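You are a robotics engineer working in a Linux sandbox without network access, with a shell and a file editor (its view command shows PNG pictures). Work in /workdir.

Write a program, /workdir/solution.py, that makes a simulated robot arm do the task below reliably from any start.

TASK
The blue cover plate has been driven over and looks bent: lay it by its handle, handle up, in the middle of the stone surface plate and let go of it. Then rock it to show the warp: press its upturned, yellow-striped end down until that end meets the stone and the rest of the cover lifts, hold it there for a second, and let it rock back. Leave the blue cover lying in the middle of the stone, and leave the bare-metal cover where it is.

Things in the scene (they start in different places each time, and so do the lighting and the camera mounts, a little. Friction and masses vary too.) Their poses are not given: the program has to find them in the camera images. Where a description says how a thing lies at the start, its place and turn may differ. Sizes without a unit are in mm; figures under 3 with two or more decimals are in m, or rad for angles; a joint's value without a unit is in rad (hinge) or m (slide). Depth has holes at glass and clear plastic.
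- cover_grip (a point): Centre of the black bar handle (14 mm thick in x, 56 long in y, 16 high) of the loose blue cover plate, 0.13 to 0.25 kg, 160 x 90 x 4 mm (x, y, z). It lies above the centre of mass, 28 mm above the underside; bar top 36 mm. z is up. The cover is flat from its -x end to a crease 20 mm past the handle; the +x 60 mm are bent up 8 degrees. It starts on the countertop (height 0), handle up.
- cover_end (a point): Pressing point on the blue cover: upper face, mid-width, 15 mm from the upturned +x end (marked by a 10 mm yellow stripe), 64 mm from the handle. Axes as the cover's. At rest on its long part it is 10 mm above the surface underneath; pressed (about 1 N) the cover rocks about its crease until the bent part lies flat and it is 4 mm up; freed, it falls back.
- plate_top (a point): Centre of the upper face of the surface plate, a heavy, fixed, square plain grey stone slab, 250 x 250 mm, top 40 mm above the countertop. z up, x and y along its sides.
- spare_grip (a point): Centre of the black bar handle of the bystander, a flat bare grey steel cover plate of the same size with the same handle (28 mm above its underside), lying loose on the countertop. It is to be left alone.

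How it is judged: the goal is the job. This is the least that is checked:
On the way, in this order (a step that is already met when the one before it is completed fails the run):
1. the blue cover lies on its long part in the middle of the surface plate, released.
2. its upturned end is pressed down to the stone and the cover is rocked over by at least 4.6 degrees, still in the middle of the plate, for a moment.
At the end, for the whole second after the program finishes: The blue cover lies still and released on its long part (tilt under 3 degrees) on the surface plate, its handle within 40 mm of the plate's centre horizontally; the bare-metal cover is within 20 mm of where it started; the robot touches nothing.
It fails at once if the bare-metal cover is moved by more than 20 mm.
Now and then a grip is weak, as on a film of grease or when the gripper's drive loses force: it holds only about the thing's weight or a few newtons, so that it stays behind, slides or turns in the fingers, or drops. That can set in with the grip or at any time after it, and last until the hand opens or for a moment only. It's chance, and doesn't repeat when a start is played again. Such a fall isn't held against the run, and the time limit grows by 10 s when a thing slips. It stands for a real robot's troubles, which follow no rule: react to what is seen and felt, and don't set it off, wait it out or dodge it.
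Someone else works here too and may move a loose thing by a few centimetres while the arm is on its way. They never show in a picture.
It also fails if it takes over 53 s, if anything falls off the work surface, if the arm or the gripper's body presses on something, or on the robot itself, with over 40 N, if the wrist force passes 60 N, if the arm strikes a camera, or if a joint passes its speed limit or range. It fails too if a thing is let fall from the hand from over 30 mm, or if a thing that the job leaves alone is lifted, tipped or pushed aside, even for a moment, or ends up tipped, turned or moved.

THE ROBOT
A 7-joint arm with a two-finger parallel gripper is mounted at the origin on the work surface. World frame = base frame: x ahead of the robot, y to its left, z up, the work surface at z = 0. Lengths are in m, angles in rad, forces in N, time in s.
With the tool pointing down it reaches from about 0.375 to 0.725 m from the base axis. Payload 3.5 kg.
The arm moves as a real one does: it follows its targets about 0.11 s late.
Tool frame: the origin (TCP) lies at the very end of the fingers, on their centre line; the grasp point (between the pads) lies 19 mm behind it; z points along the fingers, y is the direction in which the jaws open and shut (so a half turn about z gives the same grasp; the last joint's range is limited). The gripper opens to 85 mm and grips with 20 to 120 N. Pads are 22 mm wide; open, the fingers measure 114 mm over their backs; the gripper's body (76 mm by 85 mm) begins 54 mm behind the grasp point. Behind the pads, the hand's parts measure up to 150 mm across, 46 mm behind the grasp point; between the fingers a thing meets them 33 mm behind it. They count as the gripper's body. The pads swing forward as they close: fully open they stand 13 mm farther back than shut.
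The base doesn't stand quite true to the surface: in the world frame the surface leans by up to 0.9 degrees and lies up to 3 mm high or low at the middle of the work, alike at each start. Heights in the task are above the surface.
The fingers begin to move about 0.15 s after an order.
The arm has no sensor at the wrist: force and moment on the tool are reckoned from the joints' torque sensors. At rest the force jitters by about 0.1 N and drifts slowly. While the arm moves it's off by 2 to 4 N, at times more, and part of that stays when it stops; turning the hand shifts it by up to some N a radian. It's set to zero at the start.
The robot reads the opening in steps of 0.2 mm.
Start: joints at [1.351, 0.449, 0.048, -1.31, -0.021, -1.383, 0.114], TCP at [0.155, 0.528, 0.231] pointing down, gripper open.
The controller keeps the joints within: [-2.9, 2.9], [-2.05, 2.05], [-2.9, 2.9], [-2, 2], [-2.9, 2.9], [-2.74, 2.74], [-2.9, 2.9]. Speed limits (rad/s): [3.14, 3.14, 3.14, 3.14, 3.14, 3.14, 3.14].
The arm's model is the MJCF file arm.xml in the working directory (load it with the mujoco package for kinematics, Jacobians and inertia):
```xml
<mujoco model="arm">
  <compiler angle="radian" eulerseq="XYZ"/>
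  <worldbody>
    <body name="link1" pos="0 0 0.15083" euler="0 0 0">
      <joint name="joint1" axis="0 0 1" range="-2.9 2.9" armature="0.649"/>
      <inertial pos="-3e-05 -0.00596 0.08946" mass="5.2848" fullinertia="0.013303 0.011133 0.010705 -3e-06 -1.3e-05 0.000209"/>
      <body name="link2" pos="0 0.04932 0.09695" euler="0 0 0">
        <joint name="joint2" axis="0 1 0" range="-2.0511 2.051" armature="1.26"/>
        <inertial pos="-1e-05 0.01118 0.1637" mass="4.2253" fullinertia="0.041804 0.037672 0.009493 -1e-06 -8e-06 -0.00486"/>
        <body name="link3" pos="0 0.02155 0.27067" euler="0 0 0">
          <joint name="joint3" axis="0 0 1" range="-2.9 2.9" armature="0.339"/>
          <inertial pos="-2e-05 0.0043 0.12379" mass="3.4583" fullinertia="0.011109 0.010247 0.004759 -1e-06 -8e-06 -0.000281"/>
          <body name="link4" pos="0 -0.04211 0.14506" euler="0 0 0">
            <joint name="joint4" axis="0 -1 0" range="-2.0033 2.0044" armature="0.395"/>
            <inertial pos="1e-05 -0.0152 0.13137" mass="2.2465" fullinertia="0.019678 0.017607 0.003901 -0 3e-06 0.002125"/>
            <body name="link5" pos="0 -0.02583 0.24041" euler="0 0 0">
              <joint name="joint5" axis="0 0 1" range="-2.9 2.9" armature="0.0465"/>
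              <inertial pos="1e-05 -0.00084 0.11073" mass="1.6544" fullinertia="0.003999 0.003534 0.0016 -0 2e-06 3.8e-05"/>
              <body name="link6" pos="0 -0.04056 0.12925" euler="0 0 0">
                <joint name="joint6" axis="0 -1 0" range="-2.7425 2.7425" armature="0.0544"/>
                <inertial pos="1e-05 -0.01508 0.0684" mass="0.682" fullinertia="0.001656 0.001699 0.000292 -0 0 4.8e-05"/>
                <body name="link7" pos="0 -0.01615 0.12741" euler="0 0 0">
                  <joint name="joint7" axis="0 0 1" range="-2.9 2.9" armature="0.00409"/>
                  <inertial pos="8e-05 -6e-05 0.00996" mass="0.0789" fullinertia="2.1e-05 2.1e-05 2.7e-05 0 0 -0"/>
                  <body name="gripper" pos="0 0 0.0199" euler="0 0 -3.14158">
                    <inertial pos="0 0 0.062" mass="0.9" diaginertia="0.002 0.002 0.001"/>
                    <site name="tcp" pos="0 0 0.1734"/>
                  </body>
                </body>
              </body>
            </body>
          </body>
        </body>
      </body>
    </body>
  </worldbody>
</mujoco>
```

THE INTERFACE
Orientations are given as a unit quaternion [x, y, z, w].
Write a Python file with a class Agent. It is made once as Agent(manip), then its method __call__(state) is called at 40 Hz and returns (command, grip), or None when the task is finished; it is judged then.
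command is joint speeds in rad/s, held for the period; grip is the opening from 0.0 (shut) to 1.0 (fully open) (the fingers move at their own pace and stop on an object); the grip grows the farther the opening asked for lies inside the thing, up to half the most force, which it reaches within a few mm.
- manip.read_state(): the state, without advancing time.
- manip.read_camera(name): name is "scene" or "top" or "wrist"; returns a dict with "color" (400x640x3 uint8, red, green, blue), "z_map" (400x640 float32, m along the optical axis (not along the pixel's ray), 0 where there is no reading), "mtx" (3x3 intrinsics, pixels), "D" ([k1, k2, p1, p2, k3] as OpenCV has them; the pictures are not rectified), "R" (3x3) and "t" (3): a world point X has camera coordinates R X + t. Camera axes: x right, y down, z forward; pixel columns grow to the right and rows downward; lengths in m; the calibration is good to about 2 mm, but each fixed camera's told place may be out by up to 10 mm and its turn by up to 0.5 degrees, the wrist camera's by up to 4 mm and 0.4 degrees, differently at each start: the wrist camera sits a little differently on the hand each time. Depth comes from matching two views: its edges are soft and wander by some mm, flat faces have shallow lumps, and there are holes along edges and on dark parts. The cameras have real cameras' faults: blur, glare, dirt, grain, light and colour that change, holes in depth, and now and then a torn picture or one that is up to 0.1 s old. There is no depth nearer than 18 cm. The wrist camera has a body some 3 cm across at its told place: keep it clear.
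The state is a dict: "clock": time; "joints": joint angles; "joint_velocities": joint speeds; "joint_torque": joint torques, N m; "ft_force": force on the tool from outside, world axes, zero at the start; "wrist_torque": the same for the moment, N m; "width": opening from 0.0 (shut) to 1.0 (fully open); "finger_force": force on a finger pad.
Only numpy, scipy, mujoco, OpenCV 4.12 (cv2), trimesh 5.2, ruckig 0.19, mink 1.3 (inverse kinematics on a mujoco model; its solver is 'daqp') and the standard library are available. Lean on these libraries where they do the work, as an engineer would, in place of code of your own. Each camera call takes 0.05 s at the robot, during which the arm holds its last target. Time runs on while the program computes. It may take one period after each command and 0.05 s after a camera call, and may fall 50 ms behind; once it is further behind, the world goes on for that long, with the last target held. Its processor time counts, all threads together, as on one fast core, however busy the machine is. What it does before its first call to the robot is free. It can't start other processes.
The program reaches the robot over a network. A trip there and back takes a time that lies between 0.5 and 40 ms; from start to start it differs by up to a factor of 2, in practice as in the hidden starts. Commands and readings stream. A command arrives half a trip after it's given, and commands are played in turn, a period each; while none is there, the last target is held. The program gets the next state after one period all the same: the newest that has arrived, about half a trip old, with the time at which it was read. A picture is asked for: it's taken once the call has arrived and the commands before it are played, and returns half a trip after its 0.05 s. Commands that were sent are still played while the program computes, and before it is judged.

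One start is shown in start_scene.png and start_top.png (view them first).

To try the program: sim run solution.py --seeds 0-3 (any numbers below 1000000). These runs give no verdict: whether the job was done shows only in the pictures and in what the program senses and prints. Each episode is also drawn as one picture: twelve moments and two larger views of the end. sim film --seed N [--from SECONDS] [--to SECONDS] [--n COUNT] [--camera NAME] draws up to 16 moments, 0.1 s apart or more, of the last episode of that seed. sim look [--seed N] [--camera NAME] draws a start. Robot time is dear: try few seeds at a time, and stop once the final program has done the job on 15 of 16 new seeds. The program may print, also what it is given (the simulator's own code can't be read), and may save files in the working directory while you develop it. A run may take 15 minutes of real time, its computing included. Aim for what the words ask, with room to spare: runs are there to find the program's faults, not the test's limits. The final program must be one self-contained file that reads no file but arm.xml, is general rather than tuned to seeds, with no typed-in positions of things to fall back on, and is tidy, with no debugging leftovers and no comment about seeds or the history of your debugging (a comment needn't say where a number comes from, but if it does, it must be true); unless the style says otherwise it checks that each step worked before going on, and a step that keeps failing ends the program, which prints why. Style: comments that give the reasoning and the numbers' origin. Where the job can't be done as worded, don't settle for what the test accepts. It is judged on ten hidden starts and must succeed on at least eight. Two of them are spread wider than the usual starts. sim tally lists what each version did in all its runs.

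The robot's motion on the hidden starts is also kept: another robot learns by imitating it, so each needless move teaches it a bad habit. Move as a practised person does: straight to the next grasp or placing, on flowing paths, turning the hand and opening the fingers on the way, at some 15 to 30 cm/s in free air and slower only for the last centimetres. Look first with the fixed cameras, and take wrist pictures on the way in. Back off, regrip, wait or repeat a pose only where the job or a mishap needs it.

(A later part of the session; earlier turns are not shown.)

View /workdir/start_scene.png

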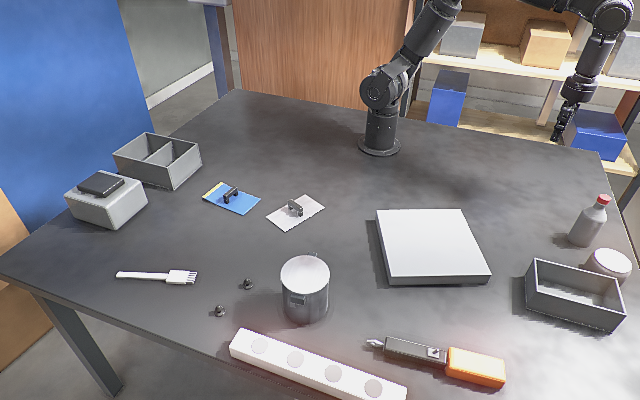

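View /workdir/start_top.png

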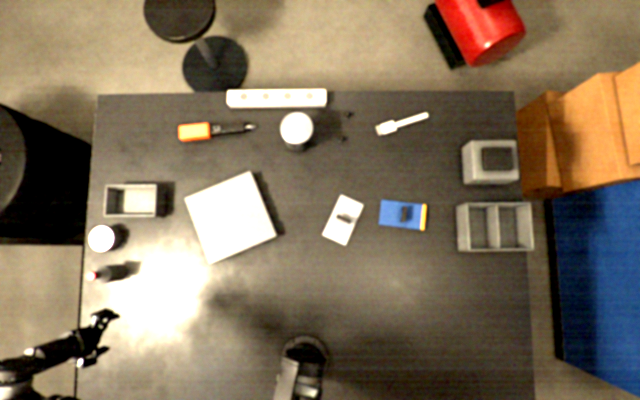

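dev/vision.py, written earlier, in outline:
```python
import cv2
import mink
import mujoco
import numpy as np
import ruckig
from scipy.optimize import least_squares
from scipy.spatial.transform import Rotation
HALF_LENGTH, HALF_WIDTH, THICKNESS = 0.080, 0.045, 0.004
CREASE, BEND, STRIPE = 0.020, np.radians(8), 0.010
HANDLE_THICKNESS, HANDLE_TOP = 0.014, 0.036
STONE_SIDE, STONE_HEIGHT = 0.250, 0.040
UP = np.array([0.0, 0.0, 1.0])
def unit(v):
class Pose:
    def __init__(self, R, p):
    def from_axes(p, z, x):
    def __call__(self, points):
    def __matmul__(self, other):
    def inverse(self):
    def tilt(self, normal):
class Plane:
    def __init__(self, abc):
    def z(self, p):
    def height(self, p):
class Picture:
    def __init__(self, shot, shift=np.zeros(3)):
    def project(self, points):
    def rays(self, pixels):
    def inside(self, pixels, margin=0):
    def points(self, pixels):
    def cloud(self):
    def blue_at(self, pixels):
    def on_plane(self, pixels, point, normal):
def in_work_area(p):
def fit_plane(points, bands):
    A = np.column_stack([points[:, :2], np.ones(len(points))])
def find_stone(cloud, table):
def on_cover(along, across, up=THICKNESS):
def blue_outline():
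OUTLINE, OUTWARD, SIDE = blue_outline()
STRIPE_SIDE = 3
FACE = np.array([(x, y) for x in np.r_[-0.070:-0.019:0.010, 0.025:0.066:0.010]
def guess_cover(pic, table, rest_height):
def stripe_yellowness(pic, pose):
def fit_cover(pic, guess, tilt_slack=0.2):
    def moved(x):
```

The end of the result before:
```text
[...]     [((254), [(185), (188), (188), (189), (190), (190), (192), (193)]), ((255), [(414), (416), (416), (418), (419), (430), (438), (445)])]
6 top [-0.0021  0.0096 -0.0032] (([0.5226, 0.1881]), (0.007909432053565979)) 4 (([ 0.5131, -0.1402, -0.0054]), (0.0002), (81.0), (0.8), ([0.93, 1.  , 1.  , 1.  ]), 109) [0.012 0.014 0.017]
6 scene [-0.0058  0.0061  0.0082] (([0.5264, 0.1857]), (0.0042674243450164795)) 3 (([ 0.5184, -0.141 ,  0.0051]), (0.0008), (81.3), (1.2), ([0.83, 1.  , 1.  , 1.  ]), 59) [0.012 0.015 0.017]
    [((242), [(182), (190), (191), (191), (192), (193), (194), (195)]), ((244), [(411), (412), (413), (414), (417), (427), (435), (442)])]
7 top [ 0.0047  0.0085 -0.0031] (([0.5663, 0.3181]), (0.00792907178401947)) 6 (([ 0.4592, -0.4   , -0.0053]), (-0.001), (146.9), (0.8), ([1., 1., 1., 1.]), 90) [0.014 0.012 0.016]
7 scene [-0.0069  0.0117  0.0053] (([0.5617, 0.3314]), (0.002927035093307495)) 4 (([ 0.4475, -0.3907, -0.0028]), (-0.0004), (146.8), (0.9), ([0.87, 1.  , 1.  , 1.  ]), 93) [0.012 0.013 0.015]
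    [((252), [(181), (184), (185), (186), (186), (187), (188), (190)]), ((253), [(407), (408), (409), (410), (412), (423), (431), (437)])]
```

```bash
cd /workdir; cat > dev/task.py <<'E'


def camera_shift(depth):
    """The wrist camera's mounting error, as a shift to add to its translation.

    The open fingers are too near for depth, so they show as a hole whatever the light. The hole
    is smeared to the left, but its right-hand corners are the true corners of the fingertips.
    """
    hole = cv2.morphologyEx((depth == 0).astype(np.uint8), cv2.MORPH_OPEN, np.ones((5, 5), np.uint8))
    corners = []
    for u, v in np.rint(FINGERTIP_PIXELS).astype(int):
        window = hole[v - 30:v + 40, u - 55:u + 55]
        top = np.argmax(window.mean(axis=1) > 0.2)
        corners.append([u - 55 + np.mean(np.argmin(window[top + 3:top + 7], axis=1)), v - 30 + top])
    off = np.array(corners) - FINGERTIP_PIXELS
    if not np.all(np.abs(off) < 20):
        return np.zeros(3)
    span = FINGERTIP_PIXELS[1, 0] - FINGERTIP_PIXELS[0, 0]
    return np.r_[off.mean(axis=0) * FINGERTIP_DEPTH / 310, -(off[1, 0] - off[0, 0]) / span * FINGERTIP_DEPTH]


FINGERTIP_PIXELS = np.array([[189.5, 251.6], [412.5, 252.9]])
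FINGERTIP_DEPTH = 0.140
DT = 0.025
STROKE = 0.085
READY = 0.050 / STROKE
GRIP_HEIGHT = 0.013
PRESS_POINT = 0.064


class Failure(Exception):
    """The job can't be finished; the message says why."""


class Slip(Exception):
    """The cover is not in the hand as it should be."""


class Arm:
    """Jerk-limited tool paths that can be retargeted in flight, turned into joint speeds."""

    KEEP_OUT = 0.35

    def __init__(self):
        self.model = mujoco.MjModel.from_xml_path("arm.xml")
        self.data = mujoco.MjData(self.model)
        self.target = mink.Configuration(self.model)
        self.task = mink.FrameTask("tcp", "site", position_cost=1.0, orientation_cost=0.05)
        self.posture = mink.PostureTask(self.model, cost=[0, 0, 0.005, 0, 0, 0, 0], gain=0.05)
        self.posture.set_target(np.zeros(7))
        self.limits = [mink.ConfigurationLimit(self.model, min_distance_from_limits=0.02),
                       mink.VelocityLimit(self.model, {f"joint{i}": 2.2 for i in range(1, 8)})]
        self.otg = ruckig.Ruckig(6, DT)
        self.plan, self.out = ruckig.InputParameter(6), ruckig.OutputParameter(6)
        self.arrived = True

    def start(self, joints):
        self.target.update(joints)
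        self.plan.current_position = self.encode(self.tool(joints), 0.0)
        self.go(self.tool(joints), 0.1)

    def tool(self, joints):
        self.data.qpos[:] = joints
        mujoco.mj_kinematics(self.model, self.data)
        return Pose(self.data.site_xmat[0].reshape(3, 3), self.data.site_xpos[0])

    def encode(self, pose, near_yaw):
        r = np.hypot(*pose.p[:2])
        xy = pose.p[:2] / r * max(r ** 8 - self.KEEP_OUT ** 8, 1e-8) ** (1 / 8)
        axis = np.cross(UP, -pose.R[:, 2])
        tilt = axis / max(np.linalg.norm(axis), 1e-9) * pose.tilt(-UP)
        x = Rotation.from_rotvec(-tilt).apply(pose.R[:, 0])
        return [*xy, pose.p[2], near_yaw + wrap(np.arctan2(x[1], x[0]) - near_yaw), *tilt[:2]]

    def decode(self, s):
        r = np.hypot(s[0], s[1])
        xy = np.array(s[:2]) / r * (r ** 8 + self.KEEP_OUT ** 8) ** (1 / 8)
        R = Rotation.from_rotvec([s[4], s[5], 0]) * Rotation.from_euler("ZX", [s[3], np.pi])
        return Pose(R.as_matrix(), [*xy, s[2]])

    @property
    def pose(self):
        return self.decode(self.plan.current_position)

    def go(self, pose, speed, climb=None, arrive_at=0.0):
        """Head for a pose. With a climbing speed the height changes at its own pace."""
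        plan = self.plan
        goal = self.encode(pose, np.arctan2(pose.p[1], pose.p[0]))
        way = np.abs(np.subtract(goal, plan.current_position)[:2]) + 1e-6
        share = np.maximum(unit(way), 0.4)
        plan.target_position = goal
        plan.target_velocity = [0, 0, arrive_at, 0, 0, 0]
        plan.max_velocity = [*(speed * share), climb or speed, 1.2, 0.5, 0.5]
        plan.max_acceleration = [*(0.7 * share), 0.7, 3.0, 2.0, 2.0]
        plan.max_jerk = [*(5.0 * share), 5.0, 20.0, 15.0, 15.0]
        together, alone = ruckig.Synchronization.Phase, ruckig.Synchronization.No
        plan.per_dof_synchronization = [together, together, alone if climb else together] + [together] * 3
        self.goal, self.arrived = pose, False

    def halt(self, pose):
        """Drop the path and put the target at a pose next to the present one."""
        self.plan.current_position = self.encode(pose, self.plan.current_position[3])
        self.plan.current_velocity = self.plan.current_acceleration = [0.0] * 6
        self.go(pose, 0.1)

    def to_go(self):
        return self.goal.p - self.pose.p

    def step(self):
        if not self.arrived:
            self.arrived = self.otg.update(self.plan, self.out) != ruckig.Result.Working
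            self.out.pass_to_input(self.plan)
        pose = self.pose
        self.task.set_target(mink.SE3.from_rotation_and_translation(mink.SO3.from_matrix(pose.R), pose.p))
        speeds = mink.solve_ik(self.target, [self.task, self.posture], DT, "daqp", damping=1e-5, limits=self.limits)
        self.target.integrate_inplace(speeds, DT)
        return speeds


def wrap(angle, period=2 * np.pi):
    return (angle + period / 2) % period - period / 2


def raised(pose, height):
    return Pose(pose.R, pose.p + height * UP)


class Agent:
    def __init__(self, manip):
        self.manip, self.arm = manip, Arm()
        self.grip = 1.0
        self.forces = []
        self.script = self.run()

    def __call__(self, state):
        self.state = state
        self.tool = self.arm.tool(state["joints"])
        self.forces.append(state["ft_force"][2])
        try:
            next(self.script)
        except StopIteration:
            return None
        return self.arm.step(), self.grip

    def wait(self, seconds):
        for _ in range(round(seconds / DT)):
            yield

    def until(self, done):
        while not done():
            yield

    def picture(self, name):
        return Picture(self.manip.read_camera(name), self.shift if name == "wrist" else np.zeros(3))

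    def wrist_fit(self, guess):
        pic = self.picture("wrist")
        f = fit_cover(pic, guess)
        if f is None:
            g = guess_cover(pic, self.table, 0)
            f = fit_cover(pic, g[0]) if g else None
        return f, pic

    def survey(self):
        self.shift = camera_shift(self.manip.read_camera("wrist")["z_map"])
        tables, stones, covers = [], [], []
        for name in ("top", "scene"):
            pic = self.picture(name)
            cloud = pic.cloud()
            cloud = cloud[in_work_area(cloud)]
            table = fit_plane(cloud[::4], (0.03, 0.015, 0.008, 0.005))
            tables.append(table.abc)
            stones.append(find_stone(cloud, table)[0])
            covers.append(fit_cover(pic, guess_cover(pic, table, 0)[0]))
        self.table = Plane(np.mean(tables, axis=0))
        self.stone = np.r_[np.mean(stones, axis=0), 0]
        self.stone[2] = self.table.z(self.stone) + STONE_HEIGHT
        return Pose.from_axes((covers[0].p + covers[1].p) / 2, self.table.normal, covers[0].R[:, 0])

    def hand_over(self, cover, point):
        ways = [Pose.from_axes(cover(point), -cover.R[:, 2], s * cover.R[:, 1]) for s in (1, -1)]
        return max(ways, key=lambda w: w.R[:, 0] @ self.facing)

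    def touch(self, depth, speed, force):
        arm = self.arm
        arm.go(raised(arm.pose, -depth), 0.05, climb=speed)
        yield from self.wait(0.3)
        while not arm.arrived:
            if np.mean(self.forces[-2:]) - np.mean(self.forces[-12:-6]) > force:
                arm.halt(raised(arm.pose, 0.0))
                return True
            yield
        return False

    def run(self):
        arm = self.arm
        arm.start(self.state["joints"])
        cover = self.survey()
        self.facing = unit(cover.p)
        flat = lambda c: Pose.from_axes(c.p, self.table.normal, c.R[:, 0])
        grasp = lambda: self.hand_over(cover, GRIP_HEIGHT * UP)
        self.facing = grasp().R[:, 0]
        arm.go(raised(grasp(), 0.10), 0.28)
        self.grip = READY
        yield from self.until(lambda: np.linalg.norm(arm.to_go()) < 0.03)
        cover = flat(self.wrist_fit(cover)[0] or cover)
        arm.go(raised(grasp(), 0.04), 0.2, climb=0.12)
        yield from self.until(lambda: np.linalg.norm(arm.to_go()) < 0.01)
        cover = flat(self.wrist_fit(cover)[0] or cover)
        arm.go(grasp(), 0.1, climb=0.08)
        yield from self.until(lambda: arm.arrived)
        self.grip = 0.0
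        yield from self.wait(0.8)
        cover = flat(self.wrist_fit(cover)[0] or cover)
        held = self.tool.inverse() @ cover
        print("held", held.p.round(4), self.shift.round(4))
        start = arm.pose
        place = Pose(start.R, self.stone + GRIP_HEIGHT * self.table.normal)
        arm.go(raised(start, place.p[2] + 0.03 - start.p[2]), 0.2, climb=0.18)
        yield from self.until(lambda: arm.pose.p[2] > start.p[2] + 0.03)
        arm.go(raised(place, 0.03), 0.25, climb=0.18)
        yield from self.until(lambda: np.linalg.norm(arm.to_go()) < 0.04)
        self.wrist_fit(self.tool @ held)
        arm.go(raised(place, 0.010), 0.25, climb=0.08)
        yield from self.until(lambda: arm.arrived)
        print("touch", (yield from self.touch(0.018, 0.010, 3.0)), self.tool.p - place.p)
        yield from self.wait(0.3)
        cover = self.tool @ held
        self.grip = READY
        yield from self.wait(0.5)
        arm.go(raised(arm.pose, 0.040), 0.1, climb=0.15)
        yield from self.until(lambda: arm.arrived)
        cover = flat(self.wrist_fit(cover)[0] or cover)
        press = Pose(arm.pose.R, cover([PRESS_POINT, 0, THICKNESS]))
        self.grip = 0.0
        arm.go(raised(press, 0.045), 0.15)
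        yield from self.until(lambda: np.linalg.norm(arm.to_go()) < 0.015)
        arm.go(raised(press, 0.014), 0.15, climb=0.08)
        yield from self.until(lambda: arm.arrived)
        print("press", (yield from self.touch(0.020, 0.010, 3.0)), self.tool.p - press.p)
        yield from self.wait(0.6)
        self.wrist_fit(cover @ Pose(Rotation.from_rotvec([0, BEND, 0]).as_matrix(), [0, 0, 0.0028]))
        yield from self.wait(0.6)
        arm.go(raised(press, 0.012), 0.1, climb=0.02)
        yield from self.until(lambda: arm.arrived)
        arm.go(raised(press, 0.07), 0.1, climb=0.15)
        yield from self.until(lambda: arm.arrived)
        self.wrist_fit(cover)
E
cat > dev/log.py <<'E'


import pickle, os, time
_Agent, _fit = Agent, fit_cover
LOG = dict(ticks=[], shots=[], fits=[])
def fit_cover(pic, guess, *a, **k):
    f = _fit(pic, guess, *a, **k)
    LOG['fits'].append((len(LOG['shots'])-1, (guess.R, guess.p), f and (f.R, f.p)))
    return f
class _M:
    def __init__(s, m): s.m = m
    def read_state(s): return s.m.read_state()
    def read_camera(s, n):
        d = s.m.read_camera(n); LOG['shots'].append((len(LOG['ticks']), n, d)); return d
class Agent(_Agent):
    def __init__(s, m): super().__init__(_M(m))
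    def __call__(s, st):
        t = time.process_time(); r = None
        try:
            r = super().__call__(st)
        finally:
            LOG['ticks'].append(dict(st, tool=s.tool.p, goal=s.arm.pose.p, q=s.arm.target.q.copy(), grip=s.grip, cpu=time.process_time()-t))
            if r is None:
                LOG['shift'] = s.shift; LOG['table'] = s.table.abc; LOG['stone'] = s.stone
                os.makedirs('dev/logs', exist_ok=True)
                name = '%06d' % (int(time.time()*100) % 1000000)
                pickle.dump(LOG, open(f'dev/logs/{name}.pkl', 'wb')); print('log', name)
        return r
E
cat dev/vision.py dev/task.py dev/log.py > dev/try.py; sim run dev/try.py --seeds 0-3
```

```text
seed 0: stopped at 5.01 s: the force at the wrist passed 60 N (5.01 s)
  peaks (forces smoothed over 0.04 s; joint_speed as a share of its limit): {'wrist_N': 60.63, 'joint_speed': 0.26}
seed 1: ran (17.99 s)
  peaks (forces smoothed over 0.04 s; joint_speed as a share of its limit): {'wrist_N': 15.24, 'joint_speed': 0.23}
  printed:
    held [ 0.0001 -0.0006  0.0161] [-0.003   0.0012 -0.    ]
    touch True [ 0.00267614 -0.00360891  0.00877655]
    press True [ 0.00128147 -0.00363312  0.00062716]
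    log 412553
seed 2: ran (18.47 s)
  peaks (forces smoothed over 0.04 s; joint_speed as a share of its limit): {'wrist_N': 16.8, 'joint_speed': 0.25}; upsets: ['cover was moved 19 mm at 3.0 s']
  printed:
    held [-0.0032  0.0088  0.0148] [0.0006 0.0021 0.0016]
    touch True [ 0.0016954  -0.00341477 -0.0011915 ]
    press True [ 0.00152127 -0.00315866  0.00147414]
    log 412498
seed 3: ran (18.71 s)
  peaks (forces smoothed over 0.04 s; joint_speed as a share of its limit): {'wrist_N': 13.12, 'joint_speed': 0.26}; upsets: ['cover was moved 25 mm at 2.6 s']
  printed:
    held [-0.0022 -0.0005  0.015 ] [-0.0001  0.0001 -0.0019]
    touch True [ 0.00222508 -0.00298544  0.0025533 ]
    press True [ 0.00222943 -0.00309417  0.00132374]
    log 412567
seed 0 drawn, picture: /workdir/pics/film_12_0.png
seed 1 drawn, picture: /workdir/pics/film_12_1.png
seed 2 drawn, picture: /workdir/pics/film_12_2.png
seed 3 drawn, picture: /workdir/pics/film_12_3.png
4 run
```

View /workdir/pics/film_12_0.png

```bash
cd /workdir; python -c "import matplotlib; print(matplotlib.__version__)"; cat > dev/view.py <<'E'
import sys,pickle;sys.path.insert(0,'dev')
from vision import *
np.set_printoptions(precision=4,suppress=True,linewidth=200)
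rows=[]
for n in sys.argv[1:]:
    L=pickle.load(open(f'dev/logs/{n}.pkl','rb'));ims=[]
    print(n,L['shift'],L['table'],L['stone'])
    for i,(tk,name,d) in enumerate(L['shots']):
        fs=[f for f in L['fits'] if f[0]==i]
        if not fs: continue
        pic=Picture(d,L['shift'] if name=='wrist' else np.zeros(3));im=d['color'][...,::-1].copy()
        T=L['ticks'][min(tk,len(L['ticks'])-1)]
        for _,g,f in fs:
            for P,c in ((g,(0,0,255)),(f,(0,255,0))):
                if P:
                    for u in pic.project(Pose(*P)(on_cover(*OUTLINE.T))): cv2.circle(im,tuple(np.rint(u).astype(int).tolist()),1,c,-1)
            print('  ',name,round(T['clock'],2),'tool',T['tool'],'cpu',round(T['cpu'],3),f and (f[1],np.degrees(np.arctan2(f[0][1,0],f[0][0,0])).round(1),np.degrees(f[0][2,:2]).round(1)))
        if name=='wrist': ims.append(im)
    ims+=[ims[0]*0]*(-len(ims)%4)
    rows+=[np.hstack(ims[k:k+4]) for k in range(0,len(ims),4)]
cv2.imwrite('dev/a.png',cv2.resize(np.vstack(rows),None,fx=.75,fy=.75,interpolation=cv2.INTER_AREA))
E
python dev/view.py 412553 412498 412567 | sed 's/np.float64//g;s/array//g'
```

View /workdir/dev/a.png

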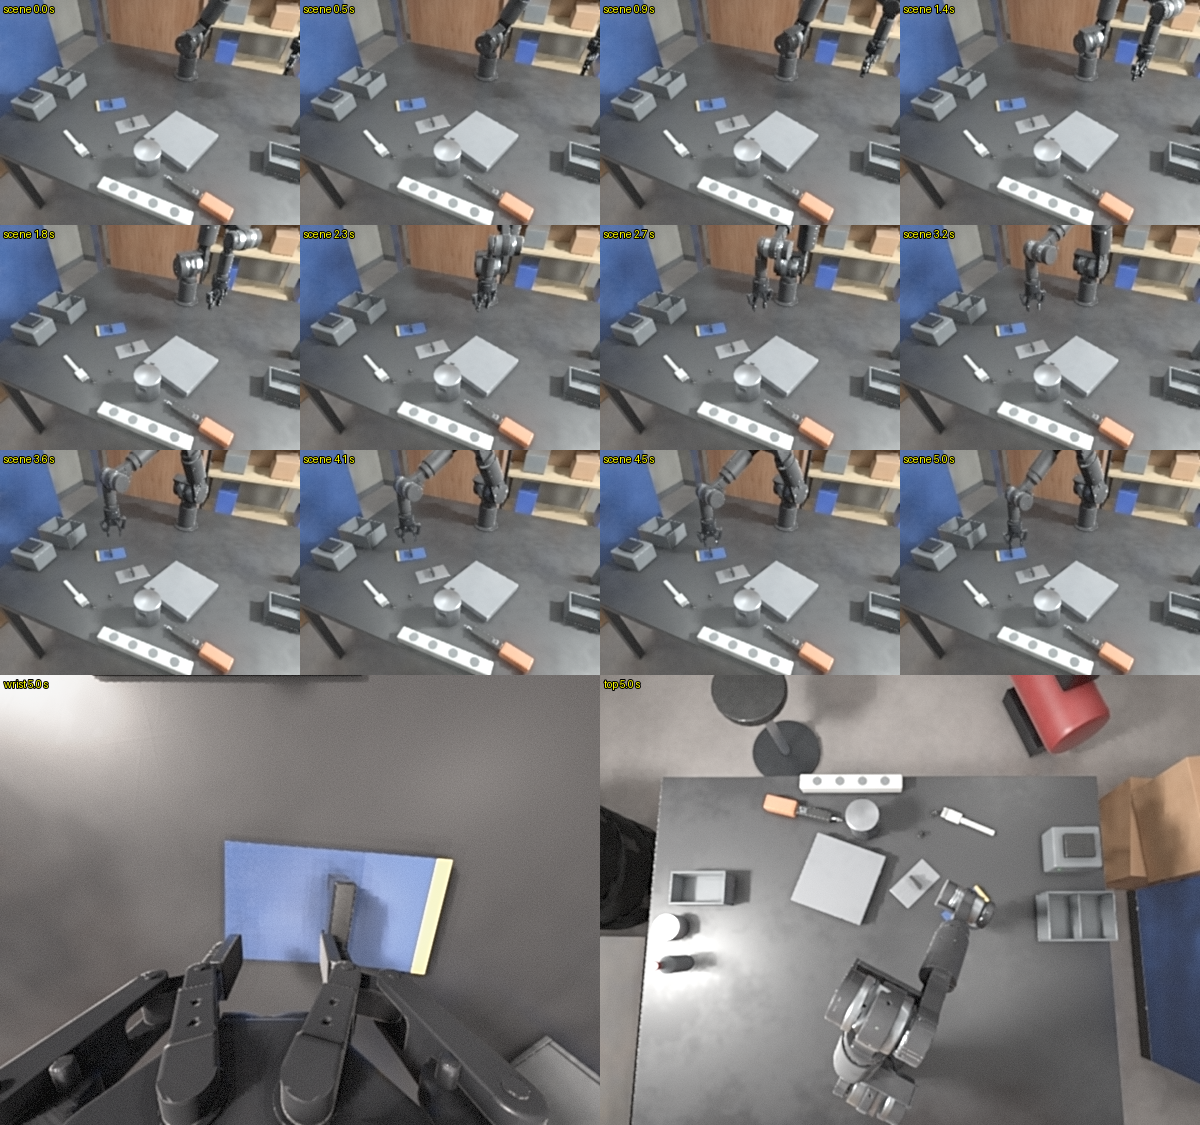

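```text
412553 [-0.003   0.0012 -0.    ] [-0.0023  0.0155 -0.0067] [0.6228 0.1809 0.0347]
   top 0.0 tool [0.1517 0.5286 0.2296] cpu 0.129 (([ 0.5535, -0.2739, -0.0107]), (-108.8), ([-0.5,  0.8]))
   scene 0.0 tool [0.1517 0.5286 0.2296] cpu 0.129 (([ 0.5604, -0.2908, -0.0141]), (-109.0), ([-1.1, -0.2]))
   wrist 3.58 tool [ 0.534  -0.2412  0.1105] cpu 0.023 (([ 0.5592, -0.2892, -0.0031]), (-109.7), ([-0.6, -1.3]))
   wrist 4.16 tool [ 0.5579 -0.2891  0.0707] cpu 0.025 (([ 0.5588, -0.2886, -0.0028]), (-108.1), ([-0.2, -1.9]))
   wrist 5.81 tool [ 0.5576 -0.2923  0.0121] cpu 0.024 (([ 0.5579, -0.2916, -0.004 ]), (-107.9), ([-1.7, -0.3]))
   wrist 8.23 tool [0.6118 0.1202 0.0817] cpu 0.02 (([0.611 , 0.1201, 0.0641]), (-107.8), ([-4.2,  0.1]))
   wrist 10.84 tool [0.6241 0.1773 0.0931] cpu 0.022 (([0.6257, 0.1785, 0.0413]), (-107.9), ([-0.3, -1.2]))
   wrist 14.37 tool [0.6073 0.1139 0.0449] cpu 0.019 (([0.6242, 0.1792, 0.0424]), (-108.3), ([-9.4,  0.1]))
   wrist 16.64 tool [0.6073 0.1141 0.1155] cpu 0.018 (([0.6247, 0.1791, 0.0409]), (-108.3), ([-0.3,  0.8]))
412498 [0.0006 0.0021 0.0016] [0.0004 0.0144 0.0009] [0.612  0.1858 0.0438]
   top 0.0 tool [0.1517 0.5286 0.2296] cpu 0.123 (([ 0.4796, -0.2374,  0.0056]), (22.9), ([-0.4, -3.2]))
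   scene 0.0 tool [0.1517 0.5286 0.2296] cpu 0.123 (([ 0.467 , -0.2318, -0.0127]), (23.0), ([0.9, 2.2]))
   wrist 3.31 tool [ 0.4552 -0.1948  0.1188] cpu 0.02 (([ 0.4899, -0.251 , -0.0026]), (22.1), ([0.2, 0.9]))
   wrist 3.96 tool [ 0.483  -0.2462  0.069 ] cpu 0.022 (([ 0.4893, -0.248 , -0.0027]), (23.0), ([-0.1,  1.2]))
   wrist 5.61 tool [ 0.4884 -0.2515  0.0116] cpu 0.04 None
   wrist 5.61 tool [ 0.4884 -0.2515  0.0116] cpu 0.04 (([ 0.4791, -0.2518, -0.0032]), (-157.2), ([-3.1, -0.3]))
   wrist 7.93 tool [0.5922 0.124  0.0904] cpu 0.019 (([0.5835, 0.1238, 0.076 ]), (-156.8), ([-1.7, -0.6]))
   wrist 11.46 tool [0.6133 0.1822 0.093 ] cpu 0.024 (([0.6038, 0.1817, 0.0403]), (-157.3), ([-4.,  0.]))
   wrist 14.92 tool [0.5463 0.1538 0.0454] cpu 0.022 None
   wrist 17.12 tool [0.5463 0.1537 0.1149] cpu 0.019 (([0.6035, 0.1809, 0.0411]), (-157.4), ([-4.4,  0.2]))
412567 [-0.0001  0.0001 -0.0019] [-0.0018  0.005   0.0008] [0.5563 0.2499 0.041 ]
   top 0.0 tool [0.1517 0.5286 0.2296] cpu 0.121 (([ 0.4645, -0.2833,  0.0035]), (40.5), ([ 0.5, -3. ]))
   scene 0.0 tool [0.1517 0.5286 0.2296] cpu 0.121 (([ 0.4668, -0.2766, -0.0063]), (40.4), ([ 1.2, -0.1]))
   wrist 3.42 tool [ 0.4471 -0.2358  0.1211] cpu 0.05 None
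   wrist 3.42 tool [ 0.4471 -0.2358  0.1211] cpu 0.05 (([ 0.4542, -0.2555, -0.0026]), (39.8), ([0.9, 1.7]))
   wrist 4.21 tool [ 0.4555 -0.2771  0.0586] cpu 0.023 (([ 0.4529, -0.2545, -0.0025]), (40.4), ([0.4, 0.4]))
   wrist 5.91 tool [ 0.4525 -0.2579  0.0118] cpu 0.018 (([ 0.4514, -0.2559, -0.0032]), (40.2), ([0.8, 0.6]))
   wrist 8.48 tool [0.5414 0.1867 0.0872] cpu 0.021 (([0.5413, 0.1899, 0.0722]), (40.9), ([-2.5,  1. ]))
   wrist 11.63 tool [0.5582 0.2466 0.0939] cpu 0.022 (([0.5577, 0.2489, 0.0414]), (40.2), ([0.8, 0. ]))
   wrist 15.11 tool [0.6088 0.2871 0.0468] cpu 0.019 (([0.5576, 0.2489, 0.0436]), (40.3), ([-7.6,  0.2]))
   wrist 17.36 tool [0.6087 0.2872 0.1169] cpu 0.021 (([0.5579, 0.2489, 0.0416]), (40.2), ([ 1.2, -0.1]))
Traceback (most recent call last):
  File "<string>", line 1, in <module>
    import matplotlib; print(matplotlib.__version__)
    ^^^^^^^^^^^^^^^^^
ModuleNotFoundError: No module named 'matplotlib'
```

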